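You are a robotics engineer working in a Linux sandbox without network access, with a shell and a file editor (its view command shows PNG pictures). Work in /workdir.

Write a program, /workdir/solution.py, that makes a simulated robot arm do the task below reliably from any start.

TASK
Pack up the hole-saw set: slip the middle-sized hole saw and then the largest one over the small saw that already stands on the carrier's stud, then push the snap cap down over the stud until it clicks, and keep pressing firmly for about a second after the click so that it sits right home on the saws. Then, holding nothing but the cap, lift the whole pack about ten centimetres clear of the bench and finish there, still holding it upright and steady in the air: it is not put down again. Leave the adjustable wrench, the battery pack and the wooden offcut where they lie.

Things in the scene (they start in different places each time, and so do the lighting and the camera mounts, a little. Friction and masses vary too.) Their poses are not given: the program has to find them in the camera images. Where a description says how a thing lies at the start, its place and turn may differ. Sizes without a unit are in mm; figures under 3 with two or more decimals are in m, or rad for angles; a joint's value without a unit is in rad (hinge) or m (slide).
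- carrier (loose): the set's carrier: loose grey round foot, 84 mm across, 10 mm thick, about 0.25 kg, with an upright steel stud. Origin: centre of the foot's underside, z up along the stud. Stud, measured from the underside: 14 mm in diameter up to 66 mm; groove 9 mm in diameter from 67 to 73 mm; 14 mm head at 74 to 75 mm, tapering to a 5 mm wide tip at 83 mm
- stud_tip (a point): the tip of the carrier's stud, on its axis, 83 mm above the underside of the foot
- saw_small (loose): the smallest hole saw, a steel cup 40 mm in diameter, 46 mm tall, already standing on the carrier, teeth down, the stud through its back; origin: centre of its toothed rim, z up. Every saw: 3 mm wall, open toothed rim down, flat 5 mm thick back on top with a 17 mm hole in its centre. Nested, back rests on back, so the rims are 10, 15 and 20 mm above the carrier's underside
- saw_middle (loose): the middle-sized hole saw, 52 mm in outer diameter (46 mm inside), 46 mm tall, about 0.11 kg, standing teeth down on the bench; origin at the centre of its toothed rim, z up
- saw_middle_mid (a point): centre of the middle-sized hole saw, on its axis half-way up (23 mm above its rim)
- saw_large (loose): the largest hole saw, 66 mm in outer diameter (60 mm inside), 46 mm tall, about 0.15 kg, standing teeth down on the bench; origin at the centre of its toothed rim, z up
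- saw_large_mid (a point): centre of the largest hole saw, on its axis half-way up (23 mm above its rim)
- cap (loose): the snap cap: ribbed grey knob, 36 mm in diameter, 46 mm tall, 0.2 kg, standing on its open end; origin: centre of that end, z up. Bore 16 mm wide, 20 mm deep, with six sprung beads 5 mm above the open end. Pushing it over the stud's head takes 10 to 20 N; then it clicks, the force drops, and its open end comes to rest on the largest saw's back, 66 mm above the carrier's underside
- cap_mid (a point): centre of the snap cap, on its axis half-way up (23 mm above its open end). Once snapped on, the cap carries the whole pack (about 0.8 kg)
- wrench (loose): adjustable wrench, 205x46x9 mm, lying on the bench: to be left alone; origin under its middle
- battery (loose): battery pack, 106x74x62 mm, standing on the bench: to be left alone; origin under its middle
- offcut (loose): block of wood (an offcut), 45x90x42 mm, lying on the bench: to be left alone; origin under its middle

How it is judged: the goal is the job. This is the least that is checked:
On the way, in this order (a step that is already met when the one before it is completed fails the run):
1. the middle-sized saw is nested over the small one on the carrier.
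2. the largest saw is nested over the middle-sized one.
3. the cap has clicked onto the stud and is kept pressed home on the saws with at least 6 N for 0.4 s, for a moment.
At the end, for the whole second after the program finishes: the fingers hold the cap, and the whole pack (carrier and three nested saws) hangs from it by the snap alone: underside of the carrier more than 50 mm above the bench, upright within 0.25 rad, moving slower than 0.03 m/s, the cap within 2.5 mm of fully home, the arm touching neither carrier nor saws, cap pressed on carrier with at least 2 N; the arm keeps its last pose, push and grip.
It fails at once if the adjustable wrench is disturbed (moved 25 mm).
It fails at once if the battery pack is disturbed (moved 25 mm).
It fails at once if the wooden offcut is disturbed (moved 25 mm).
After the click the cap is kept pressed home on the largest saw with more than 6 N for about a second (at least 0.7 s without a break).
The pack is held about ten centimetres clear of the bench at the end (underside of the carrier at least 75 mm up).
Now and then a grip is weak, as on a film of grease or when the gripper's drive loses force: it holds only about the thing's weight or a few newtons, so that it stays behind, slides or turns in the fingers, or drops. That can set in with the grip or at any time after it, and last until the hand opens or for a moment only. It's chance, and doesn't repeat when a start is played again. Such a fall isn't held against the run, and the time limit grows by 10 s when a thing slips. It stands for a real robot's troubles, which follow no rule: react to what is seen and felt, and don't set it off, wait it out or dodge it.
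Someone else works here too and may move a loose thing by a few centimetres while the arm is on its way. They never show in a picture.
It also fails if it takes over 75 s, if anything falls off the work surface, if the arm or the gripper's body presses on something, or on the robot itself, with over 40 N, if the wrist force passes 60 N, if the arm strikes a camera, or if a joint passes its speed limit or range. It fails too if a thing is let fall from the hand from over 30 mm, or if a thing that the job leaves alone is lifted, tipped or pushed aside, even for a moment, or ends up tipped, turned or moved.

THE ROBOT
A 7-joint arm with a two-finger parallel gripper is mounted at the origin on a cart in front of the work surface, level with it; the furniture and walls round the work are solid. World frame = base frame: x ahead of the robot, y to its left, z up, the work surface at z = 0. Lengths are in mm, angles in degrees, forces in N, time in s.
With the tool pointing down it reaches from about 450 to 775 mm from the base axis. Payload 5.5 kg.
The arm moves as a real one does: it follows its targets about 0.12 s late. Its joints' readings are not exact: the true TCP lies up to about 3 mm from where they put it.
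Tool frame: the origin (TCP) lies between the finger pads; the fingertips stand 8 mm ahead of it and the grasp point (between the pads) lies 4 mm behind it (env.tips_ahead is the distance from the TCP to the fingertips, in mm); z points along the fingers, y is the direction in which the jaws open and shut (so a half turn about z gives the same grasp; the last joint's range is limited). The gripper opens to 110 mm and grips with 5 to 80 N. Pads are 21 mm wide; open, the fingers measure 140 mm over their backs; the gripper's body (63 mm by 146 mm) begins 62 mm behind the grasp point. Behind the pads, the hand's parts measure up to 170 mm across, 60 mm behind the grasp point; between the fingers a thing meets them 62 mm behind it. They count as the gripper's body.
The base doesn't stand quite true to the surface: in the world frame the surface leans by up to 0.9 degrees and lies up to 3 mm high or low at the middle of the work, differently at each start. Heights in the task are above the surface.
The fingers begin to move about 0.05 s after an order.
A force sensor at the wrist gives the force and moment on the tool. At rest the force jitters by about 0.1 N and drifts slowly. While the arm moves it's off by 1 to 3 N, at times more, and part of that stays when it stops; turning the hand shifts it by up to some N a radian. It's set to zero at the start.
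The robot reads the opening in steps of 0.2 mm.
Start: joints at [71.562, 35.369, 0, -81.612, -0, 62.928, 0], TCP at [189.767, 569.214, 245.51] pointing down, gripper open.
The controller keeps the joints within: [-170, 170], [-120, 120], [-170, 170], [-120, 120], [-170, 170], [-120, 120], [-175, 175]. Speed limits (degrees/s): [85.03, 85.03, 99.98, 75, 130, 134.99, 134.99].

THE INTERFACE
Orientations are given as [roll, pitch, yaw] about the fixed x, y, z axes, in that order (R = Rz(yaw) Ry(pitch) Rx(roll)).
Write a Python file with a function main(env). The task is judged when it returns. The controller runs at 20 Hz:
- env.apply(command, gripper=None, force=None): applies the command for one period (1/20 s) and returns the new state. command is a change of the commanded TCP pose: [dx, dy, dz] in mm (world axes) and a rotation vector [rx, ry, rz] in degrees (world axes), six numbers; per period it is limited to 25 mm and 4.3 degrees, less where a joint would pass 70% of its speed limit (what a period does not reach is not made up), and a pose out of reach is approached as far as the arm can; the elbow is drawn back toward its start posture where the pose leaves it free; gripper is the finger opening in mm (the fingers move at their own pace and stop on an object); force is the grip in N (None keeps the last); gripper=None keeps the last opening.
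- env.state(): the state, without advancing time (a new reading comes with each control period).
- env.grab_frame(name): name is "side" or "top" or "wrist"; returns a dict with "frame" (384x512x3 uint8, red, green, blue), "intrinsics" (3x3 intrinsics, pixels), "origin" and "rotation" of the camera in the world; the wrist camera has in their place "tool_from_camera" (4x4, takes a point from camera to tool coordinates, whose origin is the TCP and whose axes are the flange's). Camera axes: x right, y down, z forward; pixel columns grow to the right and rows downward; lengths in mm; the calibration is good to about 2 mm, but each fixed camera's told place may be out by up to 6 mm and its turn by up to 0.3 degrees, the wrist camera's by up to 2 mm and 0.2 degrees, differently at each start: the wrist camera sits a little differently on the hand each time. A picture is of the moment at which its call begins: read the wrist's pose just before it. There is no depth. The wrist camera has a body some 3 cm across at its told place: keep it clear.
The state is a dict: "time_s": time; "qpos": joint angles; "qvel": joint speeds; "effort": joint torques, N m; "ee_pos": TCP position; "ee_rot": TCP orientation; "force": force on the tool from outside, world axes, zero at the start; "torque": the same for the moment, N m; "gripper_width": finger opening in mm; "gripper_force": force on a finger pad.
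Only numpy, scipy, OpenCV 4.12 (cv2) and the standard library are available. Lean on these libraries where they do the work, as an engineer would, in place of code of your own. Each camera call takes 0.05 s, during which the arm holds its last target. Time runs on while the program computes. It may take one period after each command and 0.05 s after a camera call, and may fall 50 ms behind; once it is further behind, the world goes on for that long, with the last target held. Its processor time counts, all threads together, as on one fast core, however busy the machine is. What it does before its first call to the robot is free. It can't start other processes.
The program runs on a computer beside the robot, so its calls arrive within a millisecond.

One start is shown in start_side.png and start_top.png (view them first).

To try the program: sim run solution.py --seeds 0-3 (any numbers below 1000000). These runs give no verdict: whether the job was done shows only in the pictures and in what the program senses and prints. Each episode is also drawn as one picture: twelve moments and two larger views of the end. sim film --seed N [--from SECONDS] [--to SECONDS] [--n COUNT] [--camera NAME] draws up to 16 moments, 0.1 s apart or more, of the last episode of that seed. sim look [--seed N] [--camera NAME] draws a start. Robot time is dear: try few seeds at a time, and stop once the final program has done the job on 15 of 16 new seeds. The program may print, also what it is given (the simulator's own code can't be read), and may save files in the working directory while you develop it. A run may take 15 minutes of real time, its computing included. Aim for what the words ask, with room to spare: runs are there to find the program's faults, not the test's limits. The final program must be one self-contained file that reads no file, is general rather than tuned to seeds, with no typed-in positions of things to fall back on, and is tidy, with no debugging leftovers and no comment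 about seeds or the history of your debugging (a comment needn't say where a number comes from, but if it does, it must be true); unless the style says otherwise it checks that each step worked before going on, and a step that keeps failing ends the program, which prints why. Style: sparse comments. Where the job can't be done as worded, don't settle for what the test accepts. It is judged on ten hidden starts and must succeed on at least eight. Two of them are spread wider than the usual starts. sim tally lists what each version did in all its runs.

View /workdir/start_side.png

View /workdir/start_top.png

```bash
cd /workdir; ls -la; sim --help; sim run --help; sim look --help; sim film --help; nproc; python3 -c "import cv2,scipy,numpy;print(cv2.__version__,scipy.__version__,numpy.__version__)"
```

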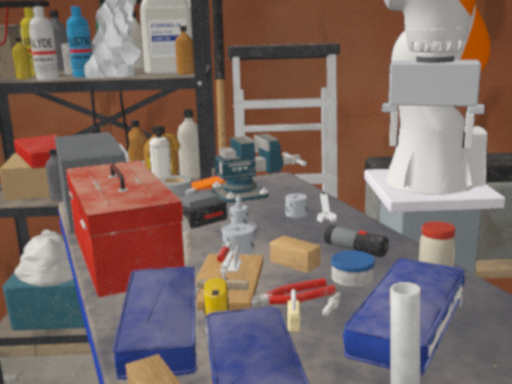

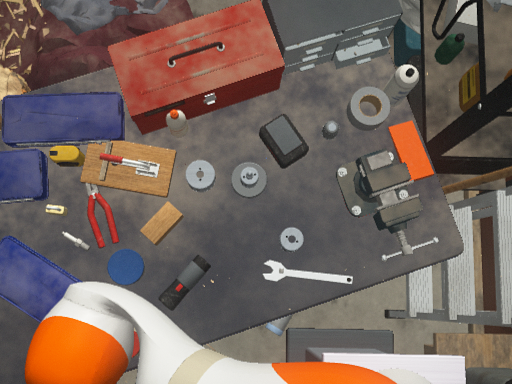

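```text
total 616
drwxr-xr-x  3 agent agent   4096 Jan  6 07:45 .
drwxr-xr-x 23 root  root    4096 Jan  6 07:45 ..
drwxr-xr-x  2 agent agent   4096 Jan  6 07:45 pics
-rw-r--r--  1 agent agent 294609 Jan  1  1970 start_side.png
-rw-r--r--  1 agent agent 320306 Jan  1  1970 start_top.png
usage: sim [-h] {run,look,film,tally} ...

positional arguments:
  {run,look,film,tally}

options:
  -h, --help            show this help message and exit
usage: sim run [-h] [--seeds SEEDS] [--film] program

positional arguments:
  program

options:
  -h, --help     show this help message and exit
  --seeds SEEDS
  --film
usage: sim look [-h] [--seed SEED] [--camera CAMERA]

options:
  -h, --help       show this help message and exit
  --seed SEED
  --camera CAMERA
usage: sim film [-h] [--seed SEED] [--from START] [--to STOP] [--n N]
                [--camera CAMERA]

options:
  -h, --help       show this help message and exit
  --seed SEED
  --from START
  --to STOP
  --n N
  --camera CAMERA
4
4.12.0 1.16.1 2.3.5
```

```bash
cd /workdir; for s in 0 1 2 3 4 5; do sim look --seed $s --camera top; done; sim look --seed 0 --camera wrist; sim look --seed 0; ls -la . pics; sim tally
```

```text
picture: /workdir/pics/look_1.png
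picture: /workdir/pics/look_2.png
picture: /workdir/pics/look_3.png
picture: /workdir/pics/look_4.png
picture: /workdir/pics/look_5.png
picture: /workdir/pics/look_6.png
picture: /workdir/pics/look_7.png
picture: /workdir/pics/look_8.png
.:
total 616
drwxr-xr-x  3 agent agent   4096 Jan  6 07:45 .
drwxr-xr-x 23 root  root    4096 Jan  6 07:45 ..
drwxr-xr-x  2 agent agent   4096 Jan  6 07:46 pics
-rw-r--r--  1 agent agent 294609 Jan  1  1970 start_side.png
-rw-r--r--  1 agent agent 320306 Jan  1  1970 start_top.png

pics:
total 2548
drwxr-xr-x 2 agent agent   4096 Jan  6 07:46 .
drwxr-xr-x 3 agent agent   4096 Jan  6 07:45 ..
-rw-r--r-- 1 agent agent 333251 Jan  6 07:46 look_1.png
-rw-r--r-- 1 agent agent 333002 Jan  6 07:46 look_2.png
-rw-r--r-- 1 agent agent 336708 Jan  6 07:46 look_3.png
-rw-r--r-- 1 agent agent 334651 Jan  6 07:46 look_4.png
-rw-r--r-- 1 agent agent 337231 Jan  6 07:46 look_5.png
-rw-r--r-- 1 agent agent 337767 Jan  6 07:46 look_6.png
-rw-r--r-- 1 agent agent 276788 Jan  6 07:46 look_7.png
-rw-r--r-- 1 agent agent 294286 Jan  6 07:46 look_8.png
no runs yet
```

```bash
cd /workdir; python3 -c "
import cv2,numpy as np
im=[cv2.imread(f'pics/look_{i}.png') for i in range(1,9)]
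print([i.shape for i in im])
cv2.imwrite('m.png',np.vstack([np.hstack(im[0:3]),np.hstack(im[3:6]),np.hstack(im[6:8]+[im[7]*0])]))"
```

View /workdir/m.png

```text
[(384, 512, 3), (384, 512, 3), (384, 512, 3), (384, 512, 3), (384, 512, 3), (384, 512, 3), (384, 512, 3), (384, 512, 3)]
```

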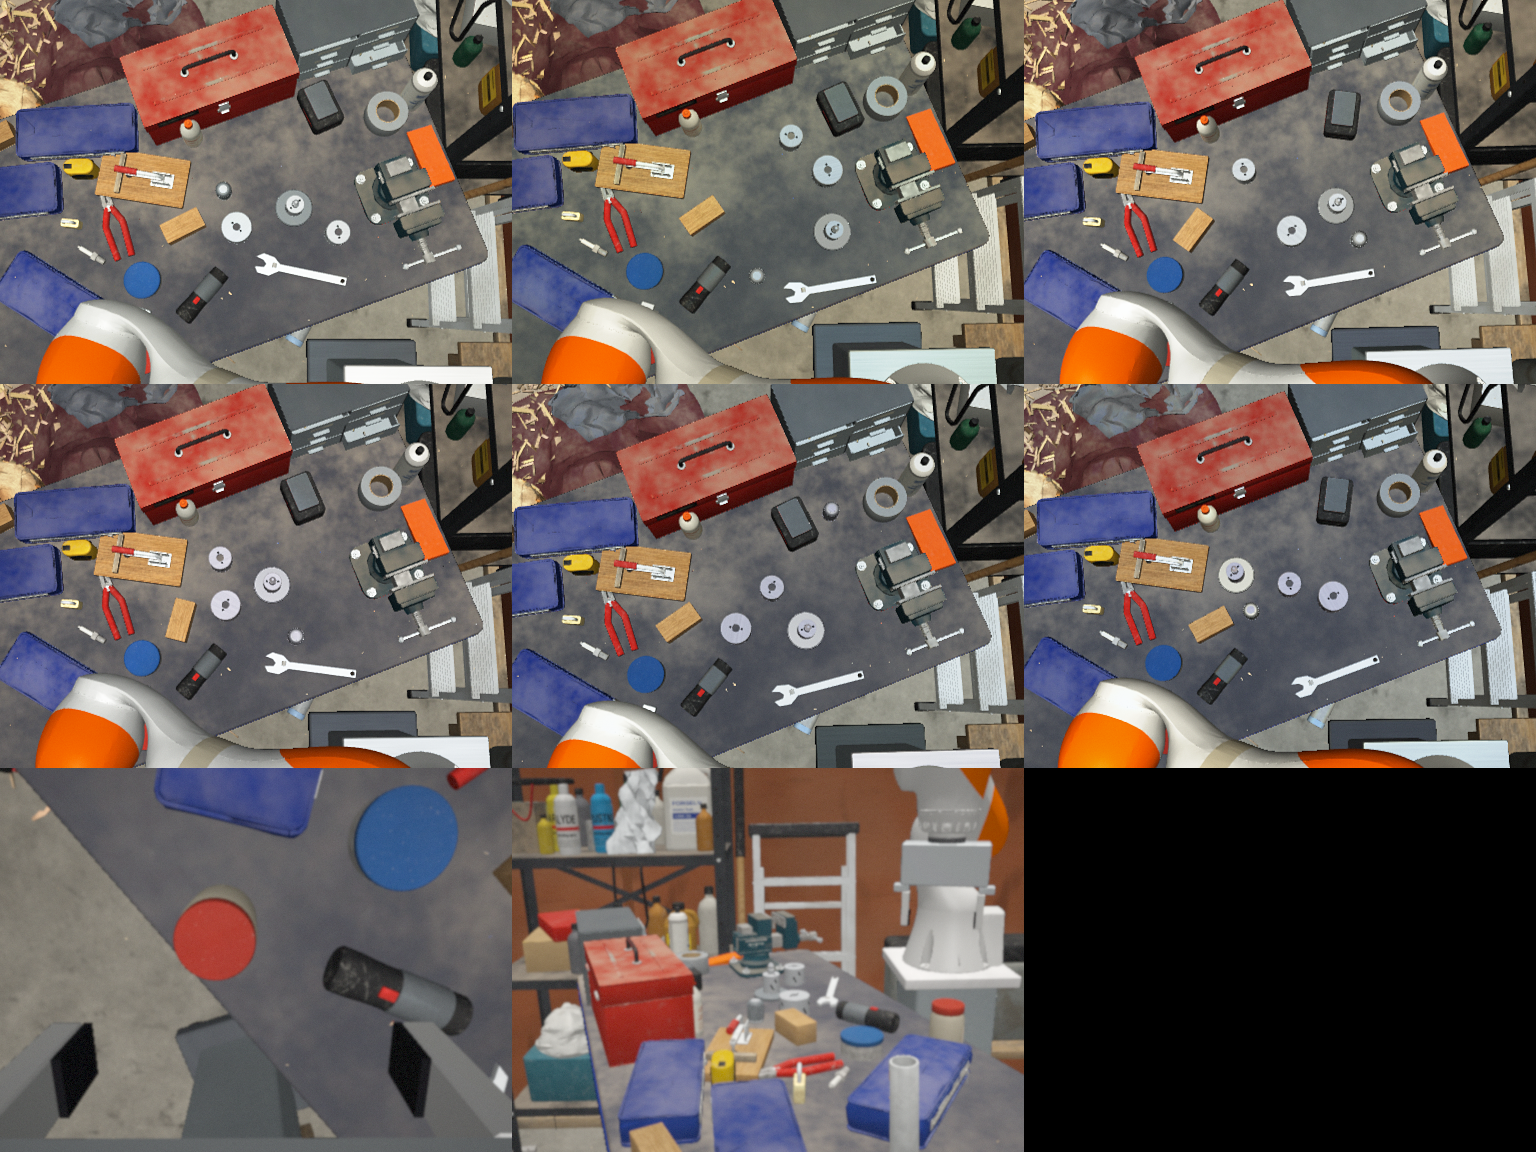

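```bash
cd /workdir; mkdir -p d; cat > p0.py <<'E'
import numpy as np, pickle, time, os
def main(env):
    np.set_printoptions(precision=3,suppress=True)
    print(env.state(), env.tips_ahead, [a for a in dir(env) if a[0]!='_'])
    out={}
    for n in ('top','side','wrist'):
        f=env.grab_frame(n); out[n]=f
        print(n,{k:v for k,v in f.items() if k!='frame'})
    pickle.dump(out,open('/workdir/d/p0_%d.pkl'%(time.time()*10),'wb'))
E
sim run p0.py --seeds 0; ls d pics
```

```text
seed 0: ran (1.45 s)
  peaks (forces smoothed over 0.04 s; joint_speed as a share of its limit): {'wrist_N': 0.04, 'joint_speed': 0.0}
  printed:
    {'time_s': 0.0, 'qpos': array([ 71.562,  35.369,   0.001, -81.612,  -0.   ,  62.927,   0.001]), 'qvel': array([-0.027, -0.006, -0.031,  0.011,  0.024,  0.059,  0.025]), 'effort': array([ -0.214, -60.489,  -0.602,  24.549,  -0.647,   0.041,   0.023]), 'ee_pos': array([189.766, 569.219, 245.513]), 'ee_rot': array([ 180.   ,    0.092, -108.438]), 'force': array([0., 0., 0.]), 'torque': array([-0.003, -0.002, -0.004]), 'gripper_force': 0.0, 'gripper_width': 110.594} 8.0 ['Unreachable', 'apply', 'grab_frame', 'state', 'tips_ahead']
    top {'intrinsics': array([[613.39 ,   0.   , 254.313],
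           [  0.   , 613.39 , 197.205],
           [  0.   ,   0.   ,   1.   ]]), 'origin': array([ 281.431,  348.544, 1375.603]), 'rotation': array([-170.05 ,    0.346,  -89.851])}
    side {'intrinsics': array([[591.212,   0.   , 260.397],
           [  0.   , 591.212, 200.22 ],
           [  0.   ,   0.   ,   1.   ]]), 'origin': array([ 496.227, 1602.495,  475.873]), 'rotation': array([-107.263,    0.716,  179.527])}
    wrist {'intrinsics': array([[408.084,   0.   , 252.247],
           [  0.   , 408.084, 193.974],
           [  0.   ,   0.   ,   1.   ]]), 'tool_from_camera': array([[   0.001,    0.958,    0.286,  -73.541],
           [  -1.   ,    0.   ,    0.001,   -5.57 ],
           [   0.001,   -0.286,    0.958, -129.122],
           [   0.   ,    0.   ,    0.   ,    1.   ]])}
1 run
d:
p0_17992216450.pkl

pics:
look_1.png
look_2.png
look_3.png
look_4.png
look_5.png
look_6.png
look_7.png
look_8.png
```

```bash
cd /workdir; cat > t0.py <<'E'
import pickle,glob,cv2,numpy as np
from scipy.spatial.transform import Rotation as Ro
o=pickle.load(open(glob.glob('d/p0*')[0],'rb'))
f=o['top'];K=f['intrinsics'];R=Ro.from_euler('xyz',f['rotation'],degrees=True).as_matrix();c=f['origin']
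xs=np.arange(900,200,-.7);ys=np.arange(750,-50,-.7)
X,Y=np.meshgrid(xs,ys,indexing='ij')
P=(np.stack([X,Y,X*0+46],-1)-c)@R@K.T
im=cv2.remap(f['frame'],(P[...,0]/P[...,2]).astype('f4'),(P[...,1]/P[...,2]).astype('f4'),cv2.INTER_CUBIC)[...,::-1].copy()
for r in (450,775): cv2.circle(im,(int(750/.7),int(900/.7)),int(r/.7),(0,255,0),1)
for x in range(300,900,100): cv2.putText(im,str(x),(0,int((900-x)/.7)),0,.5,(0,255,255))
for y in range(0,750,100): cv2.putText(im,str(y),(int((750-y)/.7),15),0,.5,(0,255,255))
cv2.imwrite('m.png',im)
E
python3 t0.py
```

View /workdir/m.png

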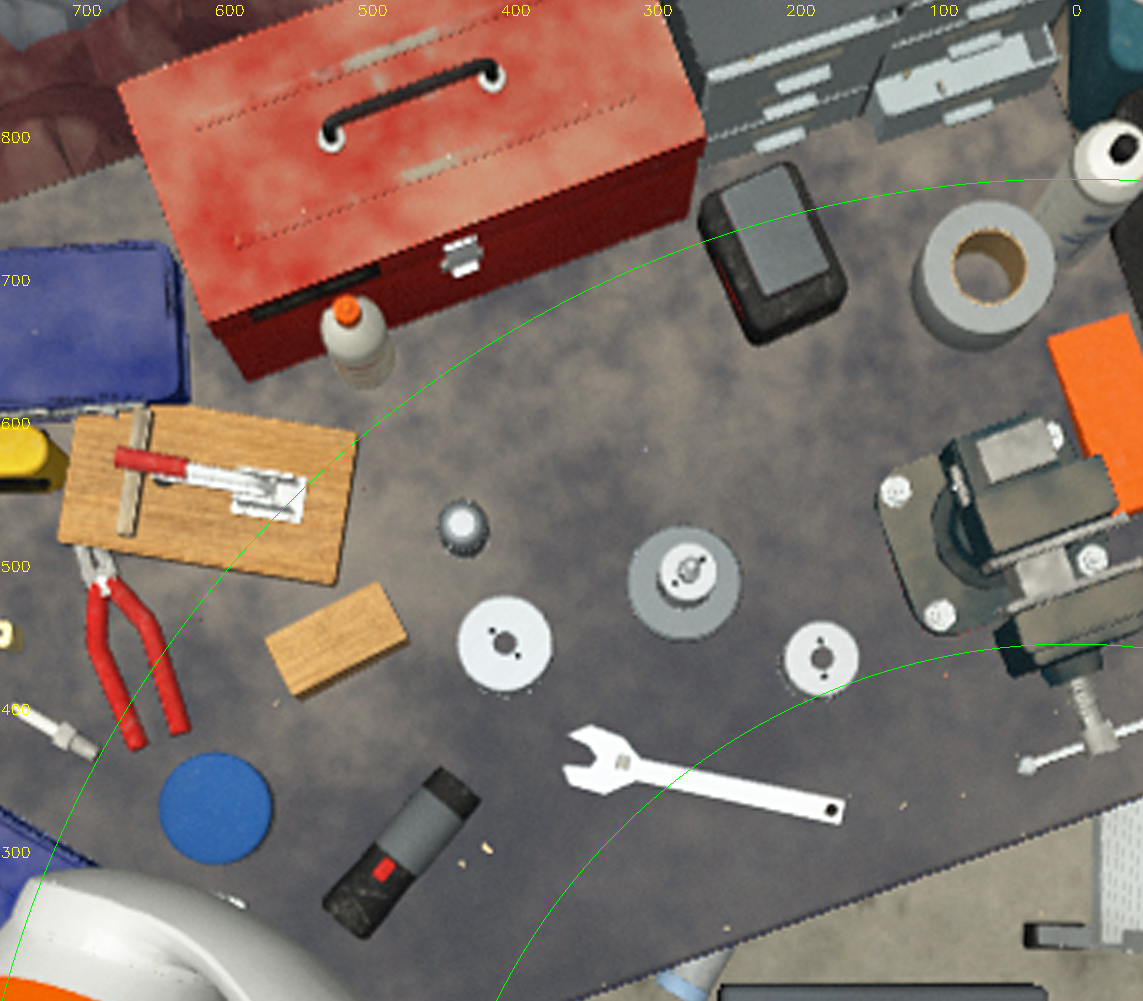

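```bash
cd /workdir; cat > p1.py <<'E'
import numpy as np, pickle, time
from scipy.spatial.transform import Rotation as Ro
def down(y): return Ro.from_euler('xyz',[180,0,y],degrees=True)
def main(env):
    np.set_printoptions(precision=2,suppress=True,linewidth=150)
    s=env.state(); C={'p':s['ee_pos'].copy(),'R':Ro.from_euler('xyz',s['ee_rot'],degrees=True)}
    out=[]
    def go(p,yaw,v=280,g=None,f=None):
        p=np.array(p,float);d=p-C['p'];r=(down(yaw)*C['R'].inv()).as_rotvec(degrees=True)
        n=int(max(np.linalg.norm(d)/v,np.linalg.norm(r)/70,.2)*1.57*20)+1
        for w in np.diff(.5-.5*np.cos(np.linspace(0,np.pi,n+1))): env.apply(np.r_[d*w,r*w],g,f)
        C['p']=p;C['R']=down(yaw)
        e=[]
        for i in range(8): s=env.apply(np.zeros(6)); e.append(np.linalg.norm(s['ee_pos']-p))
        print(round(s['time_s'],2),p,s['ee_pos']-p,s['ee_rot'],np.array(e),s['force'],s['qpos'])
    def snap(n,cams=('wrist',)):
        for c in cams:
            s=env.state(); out.append((n,c,s,env.grab_frame(c)))
    snap('start',('top','side'))
    for n,p in (('cap',(527,427)),('large',(447,397)),('car',(490,275)),('mid',(437,180))):
        go([*p,170],-150); snap(n+'170',('wrist','top')); go([*p,105],-150); snap(n+'105')
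    go([437,180,65],-150,g=80); snap('mid65')
    go([437,180,28],-150,v=80); snap('mid28')
    for i in range(16): s=env.apply(np.zeros(6),0,40); print(s['gripper_width'],s['gripper_force'],s['force'])
    snap('grip')
    for i in range(12):
        s=env.apply([0,0,-.2,0,0,0]); C['p'][2]-=.2; print(C['p'][2],s['ee_pos'],s['force'])
        if s['force'][2]>20: break
    for i in range(6): s=env.apply(np.zeros(6)); print(s['ee_pos'],s['force'])
    go([437,180,130],-150); snap('held',('wrist','side'))
    go([490-43,275-25,130],-150); snap('heldoff')
    go([490,275,130],-150); snap('heldover',('wrist','side'))
    pickle.dump(out,open('/workdir/d/p1.pkl','wb'))
E
sim run p1.py --seeds 0; cat > v.py <<'E'
import pickle,cv2,numpy as np,sys
o=pickle.load(open(sys.argv[1],'rb'))
ims=[]
for n,c,s,f in o:
    if c!='wrist' and len(sys.argv)<3: continue
    i=f['frame'][...,::-1].copy(); cv2.putText(i,n,(5,20),0,.7,(0,255,255),2); ims.append(i)
while len(ims)%4: ims.append(ims[0]*0)
cv2.imwrite('m.png',np.vstack([np.hstack(ims[i:i+4]) for i in range(0,len(ims),4)]))
E
python3 v.py d/p1.pkl
```

View /workdir/m.png

```text
seed 0: ran (17.3 s)
  peaks (forces smoothed over 0.04 s; joint_speed as a share of its limit): {'wrist_N': 33.67, 'joint_speed': 0.52}
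  printed:
    2.6 [527. 427. 170.] [-0. -0.  0.] [ 180.   -0. -150.] [1.39 0.54 0.21 0.08 0.03 0.01 0.01 0.  ] [ 2.26 -1.33 -0.  ] [ 42.52  50.36  -6.46 -67.06   5.59  62.87   5.83]
    3.5 [527. 427. 105.] [-0.01 -0.01  0.  ] [-180.   -0. -150.] [5.81 2.27 0.84 0.32 0.12 0.05 0.02 0.01] [ 2.46 -1.29  0.11] [ 41.44  55.13  -4.43 -68.33   4.35  56.7    6.51]
    4.6 [447. 397. 170.] [0.01 0.   0.  ] [-180.    0. -150.] [4.19 1.78 0.78 0.32 0.13 0.06 0.03 0.01] [ 2.57 -1.32 -0.25] [ 43.75  40.6   -3.21 -85.16   2.57  54.31   9.81]
    5.5 [447. 397. 105.] [-0.   -0.01  0.01] [-180.   -0. -150.] [5.92 2.37 0.9  0.35 0.13 0.06 0.03 0.01] [ 2.35 -1.46 -0.21] [ 43.07  46.2   -2.19 -86.34   2.14  47.51  10.11]
    6.8 [490. 275. 170.] [ 0.01 -0.    0.  ] [-180.    0. -150.] [3.21 1.28 0.47 0.17 0.07 0.02 0.01 0.01] [ 2.41 -1.22  0.19] [ 30.56  36.67  -1.76 -92.28   1.35  51.07  -1.71]
    7.7 [490. 275. 105.] [-0.01 -0.01  0.  ] [-180.   -0. -150.] [5.91 2.42 0.93 0.35 0.14 0.06 0.02 0.01] [ 2.61 -1.45  0.14] [ 30.15  42.67  -1.19 -93.46   1.17  43.89  -1.57]
    8.9 [437. 180. 170.] [ 0.01 -0.   -0.  ] [-180.   -0. -150.] [3.75 1.57 0.68 0.28 0.12 0.05 0.01 0.01] [ 2.33 -1.4  -0.12] [  23.38   27.52   -1.24 -108.34    0.82   44.15   -8.3 ]
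    9.8 [437. 180. 105.] [-0.01 -0.01  0.  ] [ 180.   -0. -150.] [5.95 2.51 0.98 0.38 0.15 0.06 0.03 0.01] [ 2.44 -1.44 -0.06] [  23.12   34.71   -0.92 -109.58    0.9    35.72   -8.36]
    10.6 [437. 180.  65.] [-0.   -0.01  0.  ] [-180.   -0. -150.] [4.57 1.92 0.75 0.29 0.11 0.05 0.02 0.01] [ 2.75 -1.28  0.31] [  22.91   39.55   -0.66 -109.59    0.82   30.87   -8.3 ]
    11.8 [437. 180.  28.] [-0.   -0.01 -0.  ] [-180.   -0. -150.] [1.08 0.44 0.17 0.07 0.03 0.02 0.01 0.01] [ 2.72 -1.3   0.21] [  22.74   44.24   -0.44 -109.08    0.69   26.68   -8.19]
    80.102 0.0 [ 2.64 -1.44  0.08]
    70.90599999999999 0.0 [ 2.65 -1.44 -0.25]
    53.966 0.1660196240663936 [ 3.52 -2.29  0.31]
    50.82 39.99549131330781 [ 2.64 -1.98  0.68]
    50.82 39.992390536883704 [ 2.71 -2.09  0.58]
    50.82 39.992656769767336 [ 2.81 -1.93  0.7 ]
    50.82 39.992530317801425 [ 2.92 -1.91  0.76]
    50.82 39.992585157143026 [ 2.91 -1.88  0.7 ]
    50.82 39.99284238710004 [ 2.67 -1.82  0.56]
    50.82 39.992434285409786 [ 2.93 -2.03  0.58]
    50.82 39.99254837240585 [ 2.71 -1.88  0.9 ]
    50.82 39.992559394668206 [ 2.72 -2.04  0.85]
    50.82 39.992838552860235 [ 2.92 -2.01  0.88]
    50.82 39.992385882621875 [ 2.77 -2.01  0.84]
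    50.82 39.99252137194617 [ 3.06 -2.06  0.72]
    50.82 39.99264499044955 [ 2.85 -1.95  0.87]
    27.8 [437.03 179.97  28.01] [ 2.56 -2.11  1.3 ]
    27.6 [437.05 179.98  27.96] [ 2.04 -2.14  5.99]
    27.400000000000002 [437.06 179.98  27.89] [ 0.65 -2.85 13.13]
    27.200000000000003 [437.09 179.99  27.82] [-0.64 -3.25 21.08]
    [437.1  180.    27.74] [-2.28 -4.04 28.31]
    [437.12 180.01  27.7 ] [-2.74 -4.38 31.42]
    [437.13 180.01  27.69] [-3.14 -4.48 32.66]
    [437.14 180.01  27.69] [-3.21 -4.46 32.69]
    [437.14 180.01  27.68] [-3.11 -4.59 33.04]
    [437.13 180.02  27.68] [-3.19 -4.43 33.17]
    14.2 [437. 180. 130.] [-0.02 -0.02 -0.04] [-180.   -0. -150.] [4.6  1.9  0.76 0.31 0.14 0.07 0.05 0.04] [ 2.52 -1.24 -1.2 ] [  22.68   31.83   -0.37 -109.29    0.31   38.89   -7.87]
    15.1 [447. 250. 130.] [-0.03 -0.04 -0.04] [-180.   -0. -150.] [6.37 2.57 1.   0.42 0.19 0.11 0.08 0.06] [ 2.68 -1.34 -0.94] [  29.3    35.47   -0.12 -102.38    0.1    42.15   -0.87]
    15.9 [490. 275. 130.] [-0.04 -0.04 -0.04] [-180.     -0.01 -150.  ] [5.59 2.35 1.   0.45 0.23 0.13 0.08 0.07] [ 2.67 -1.4  -1.16] [ 29.36  40.26  -0.09 -93.18   0.08  46.56  -0.76]
seed 0 drawn, picture: /workdir/pics/film_2_0.png
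1 run
```

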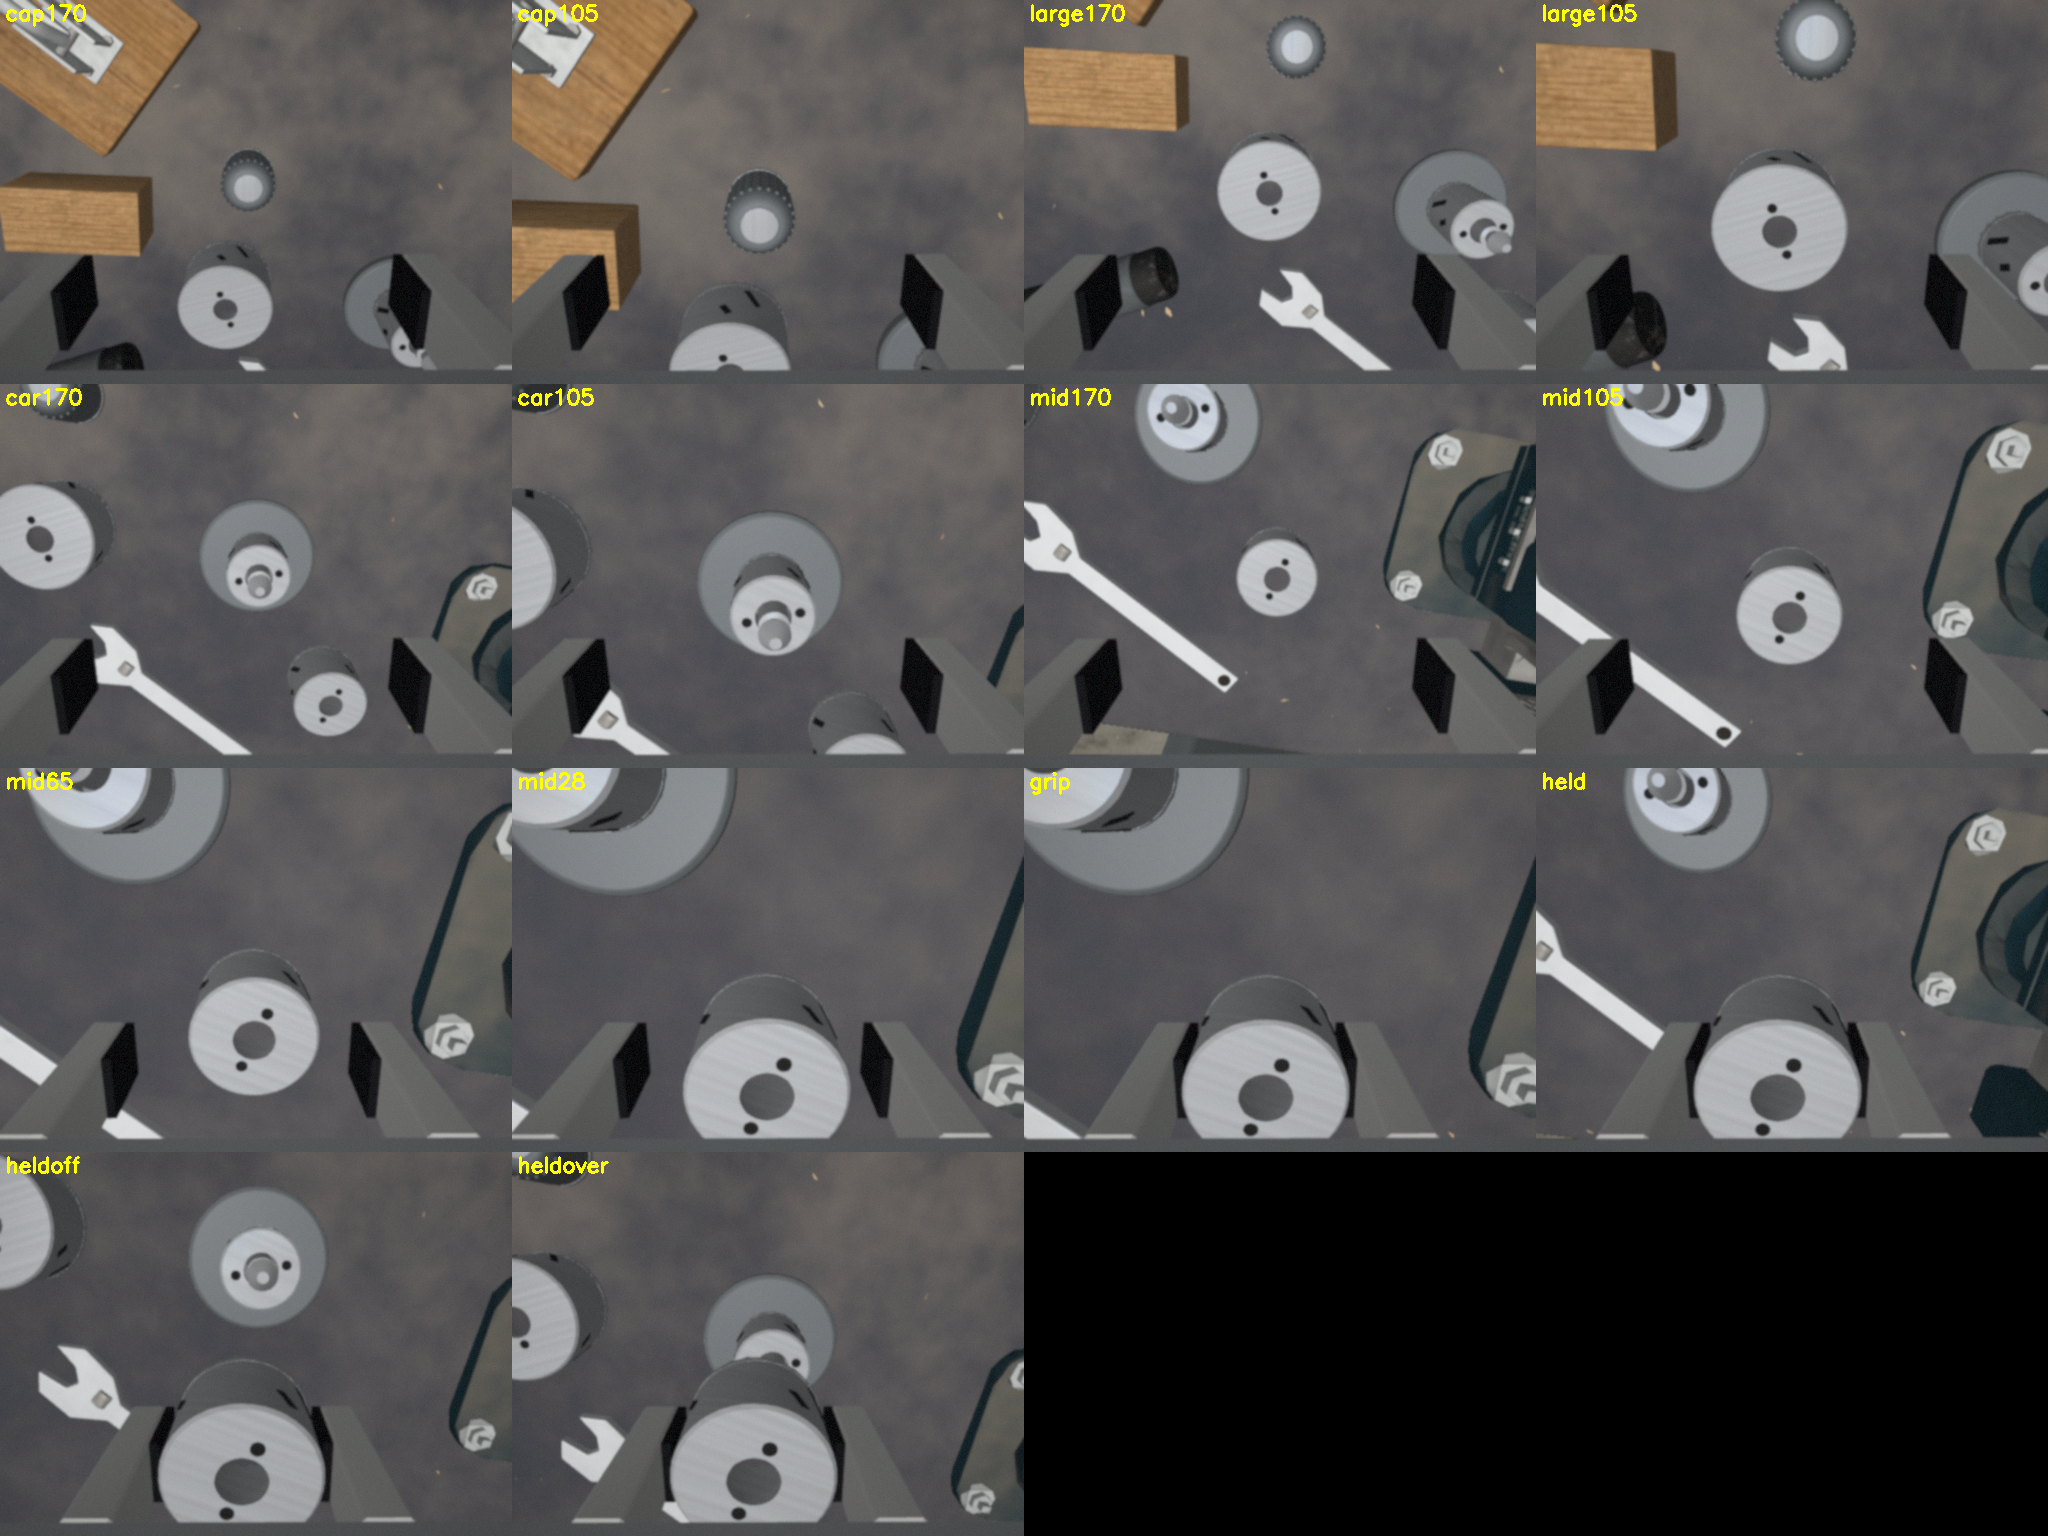

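```bash
cd /workdir; mkdir -p looks; time (for s in $(seq 0 47); do p=$(sim look --seed $s --camera top | awk '{print $2}'); cp $p looks/$s.png; done); python3 -c "
import cv2,numpy as np,pickle
im=[cv2.imread(f'looks/{i}.png')[50:320,150:430] for i in range(6,48)]
cv2.imwrite('m.png',np.vstack([np.hstack(im[i:i+7]) for i in range(0,42,7)]))
o={n:f['frame'][...,::-1] for n,c,s,f in pickle.load(open('d/p1.pkl','rb')) if c=='wrist'}
z=lambda i,u,v,h=60: cv2.resize(i[v-h:v+h,u-h:u+h],(600,600),interpolation=cv2.INTER_CUBIC)
cv2.imwrite('m2.png',np.vstack([np.hstack([z(o['cap105'],247,212),z(o['large170'],272,50,50)]),np.hstack([z(o['car105'],258,200,85),z(o['heldoff'],258,105,85)])]))
"
```

View /workdir/m.png

View /workdir/m2.png

```text

real	1m40.717s
user	0m1.449s
sys	0m0.444s
```

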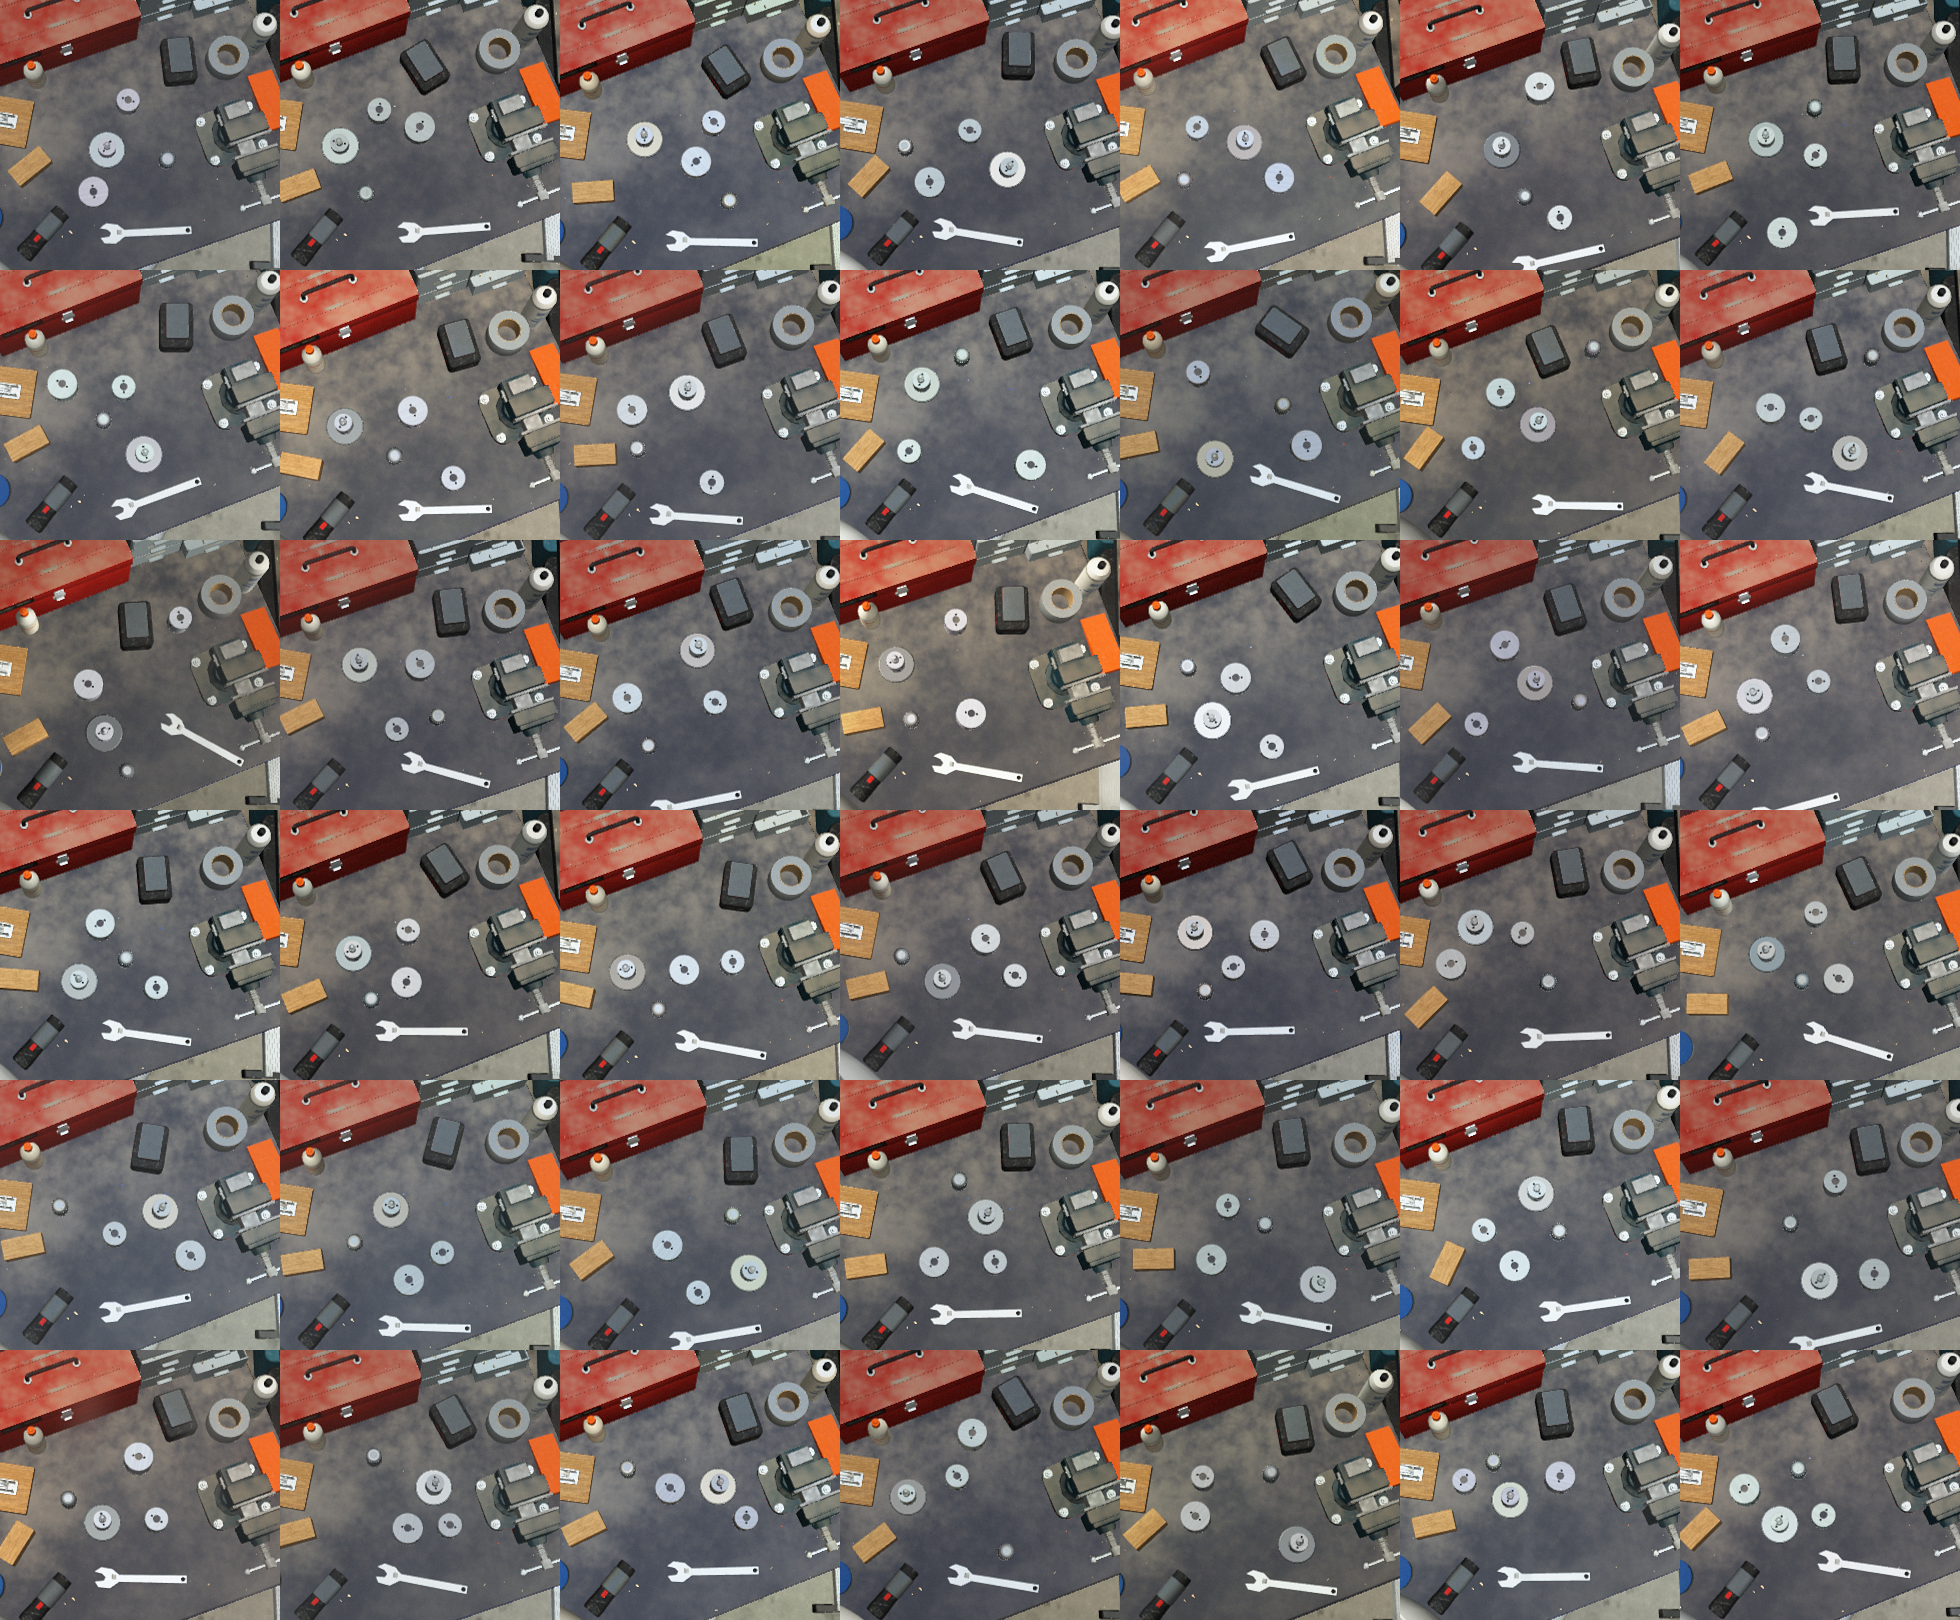

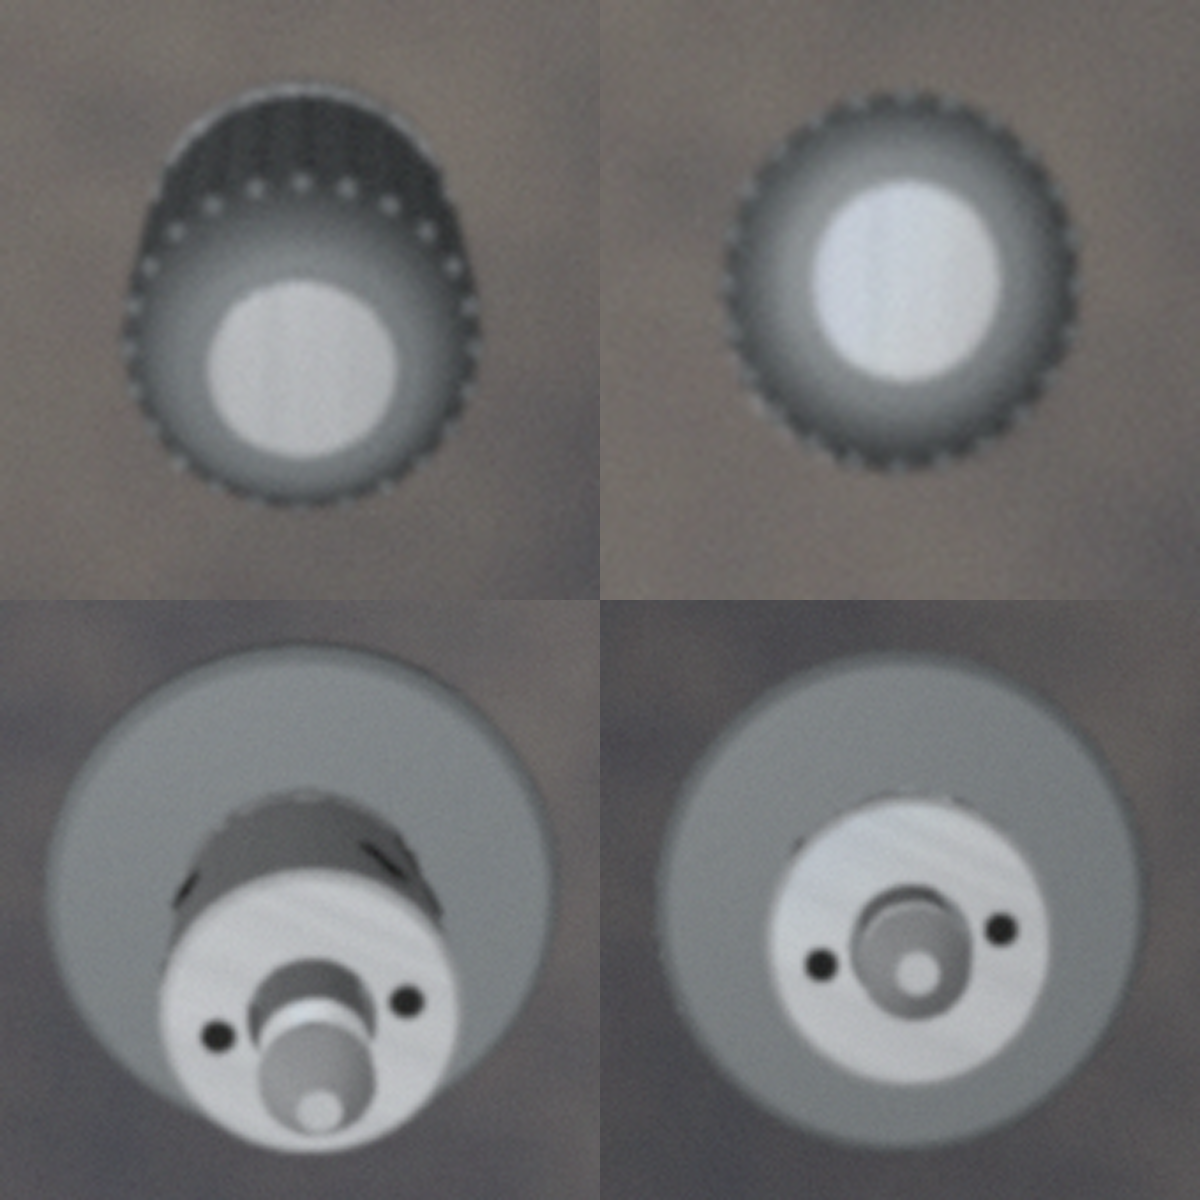

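```bash
cd /workdir; cat > t1.py <<'E'
import pickle,cv2,numpy as np
from scipy.spatial.transform import Rotation as Ro
from scipy.optimize import least_squares
np.set_printoptions(precision=2,suppress=True,linewidth=150)
class View:
    def __init__(s,f,st):
        s.K=f['intrinsics'];T=f['tool_from_camera'];R=Ro.from_euler('xyz',st['ee_rot'],degrees=True).as_matrix()
        s.R=R@T[:3,:3];s.c=st['ee_pos']+R@T[:3,3]; s.tcp=st['ee_pos'];s.Rt=R
        s.g=cv2.GaussianBlur(f['frame'].astype('f4').mean(2),(0,0),.7)
    def sample(s,P):
        q=(P-s.c)@s.R@s.K.T;return cv2.remap(s.g,(q[...,0]/q[...,2]).astype('f4'),(q[...,1]/q[...,2]).astype('f4'),cv2.INTER_CUBIC)
def edges(v,c,r,sg,w):
    a=np.linspace(0,2*np.pi,90,endpoint=False);u=np.c_[np.cos(a),np.sin(a),0*a];t=np.arange(-w,w+.01,.1)
    pr=v.sample(c+u[:,None]*(r+t)[None,:,None]);d=-sg*np.gradient(cv2.GaussianBlur(pr,(0,0),sigmaX=2,sigmaY=.01),axis=1)
    k=d.argmax(1);ok=(k>0)&(k<len(t)-1)&(d.max(1)>.3)
    return (c+u*(r+t[k])[:,None])[ok]-v.c
def res(v,rays,c,r):
    p=v.c+rays*((c[2]-v.c[2])/rays[:,2:]);return np.hypot(*(p-c)[:,:2].T)-r
V={n:View(f,s) for n,c,s,f in pickle.load(open('d/p1.pkl','rb')) if c=='wrist'}
def multi(names,c,r,sg,w=4):
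    p=np.r_[c,r].astype(float)
    for ww in (w,w,w/2,1.2):
        E=[edges(V[n],p[:3],p[3],sg,ww) for n in names]
        o=least_squares(lambda p:np.concatenate([res(V[n],e,p[:3],p[3]) for n,e in zip(names,E)]),p,loss='cauchy',f_scale=.3);p=o.x
    print(p,np.median(abs(o.fun)))
    for n,e in zip(names,E):
        o=least_squares(lambda q:res(V[n],e,q,p[3]),p[:3],loss='cauchy',f_scale=.3);print('   ',n,o.x,len(e),round(np.median(abs(o.fun)),2))
print('mid');multi(['mid170','mid105','mid65','mid28','car170'],[437,180,46],26,1)
multi(['mid170','mid105','mid65','mid28','car170'],[437,180,46],8.5,-1)
print('large');multi(['large170','large105','cap170','car170'],[447,397,46],33,1)
print('cap');multi(['cap170','cap105','large170','large105'],[527,427,46],9,1)
print('foot');multi(['car170','car105','heldoff','heldover','mid170','large170'],[490,275,10],41,1)
print('small');multi(['car170','car105','heldoff','mid170','large170'],[490,275,56],20,1)
print('tip');multi(['car170','car105','heldoff'],[489,274,83],2.5,1,2)
E
python3 t1.py
```

```text
mid
[437.92 174.04  46.78  25.88] 0.21013010246314323
    mid170 [437.82 174.33  46.47] 90 0.16
    mid105 [438.01 174.06  46.84] 90 0.11
    mid65 [438.04 173.9   47.01] 90 0.07
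    mid28 [438.07 173.68  47.11] 73 0.11
    car170 [437.28 174.39  46.4 ] 90 0.13
[438.12 173.92  48.52   8.32] 0.1421351293779054
    mid170 [437.68 173.97  46.92] 90 0.13
    mid105 [438.2  173.97  48.64] 90 0.06
    mid65 [438.4  173.93  49.07] 90 0.04
    mid28 [438.48 173.78  49.06] 90 0.04
    car170 [437.02 173.83  47.04] 90 0.13
large
[447.53 396.74  49.71  32.78] 0.28775908848869136
    large170 [447.31 396.67  49.48] 90 0.13
    large105 [447.42 396.4   49.55] 90 0.11
    cap170 [447.47 397.15  49.9 ] 90 0.18
    car170 [448.44 396.55  50.43] 71 0.15
cap
[531.24 426.14  51.53   8.92] 0.11718178882084285
    cap170 [531.35 426.57  52.23] 90 0.12
    cap105 [531.57 426.4   52.6 ] 90 0.06
    large170 [531.38 426.1   50.36] 90 0.08
    large105 [531.37 425.74  50.96] 90 0.04
foot
[496.52 269.71   9.78  40.83] 0.3595592219293131
    car170 [496.65 269.98  10.73] 90 0.23
    car105 [496.82 269.72  11.17] 86 0.24
    heldoff [496.64 269.45   9.38] 90 0.23
    heldover [496.71 269.82  10.81] 67 0.21
    mid170 [496.72 270.1    7.38] 62 0.12
    large170 [495.91 269.78   9.4 ] 81 0.2
small
[490.69 273.31  56.93  19.03] 0.5758230128661417
    car170 [491.27 274.46  58.87] 46 0.31
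    car105 [490.75 273.3   54.83] 38 0.36
    heldoff [490.79 272.39  49.17] 29 0.35
    mid170 [490.47 272.74  58.41] 55 0.45
    large170 [491.59 272.63  56.56] 41 0.48
tip
[484.46 272.81  64.22   5.22] 0.3777706218792414
    car170 [483.46 272.65  61.18] 75 0.35
    car105 [480.97 271.45  56.38] 74 0.43
    heldoff [485.8  272.69  73.59] 68 0.22
```

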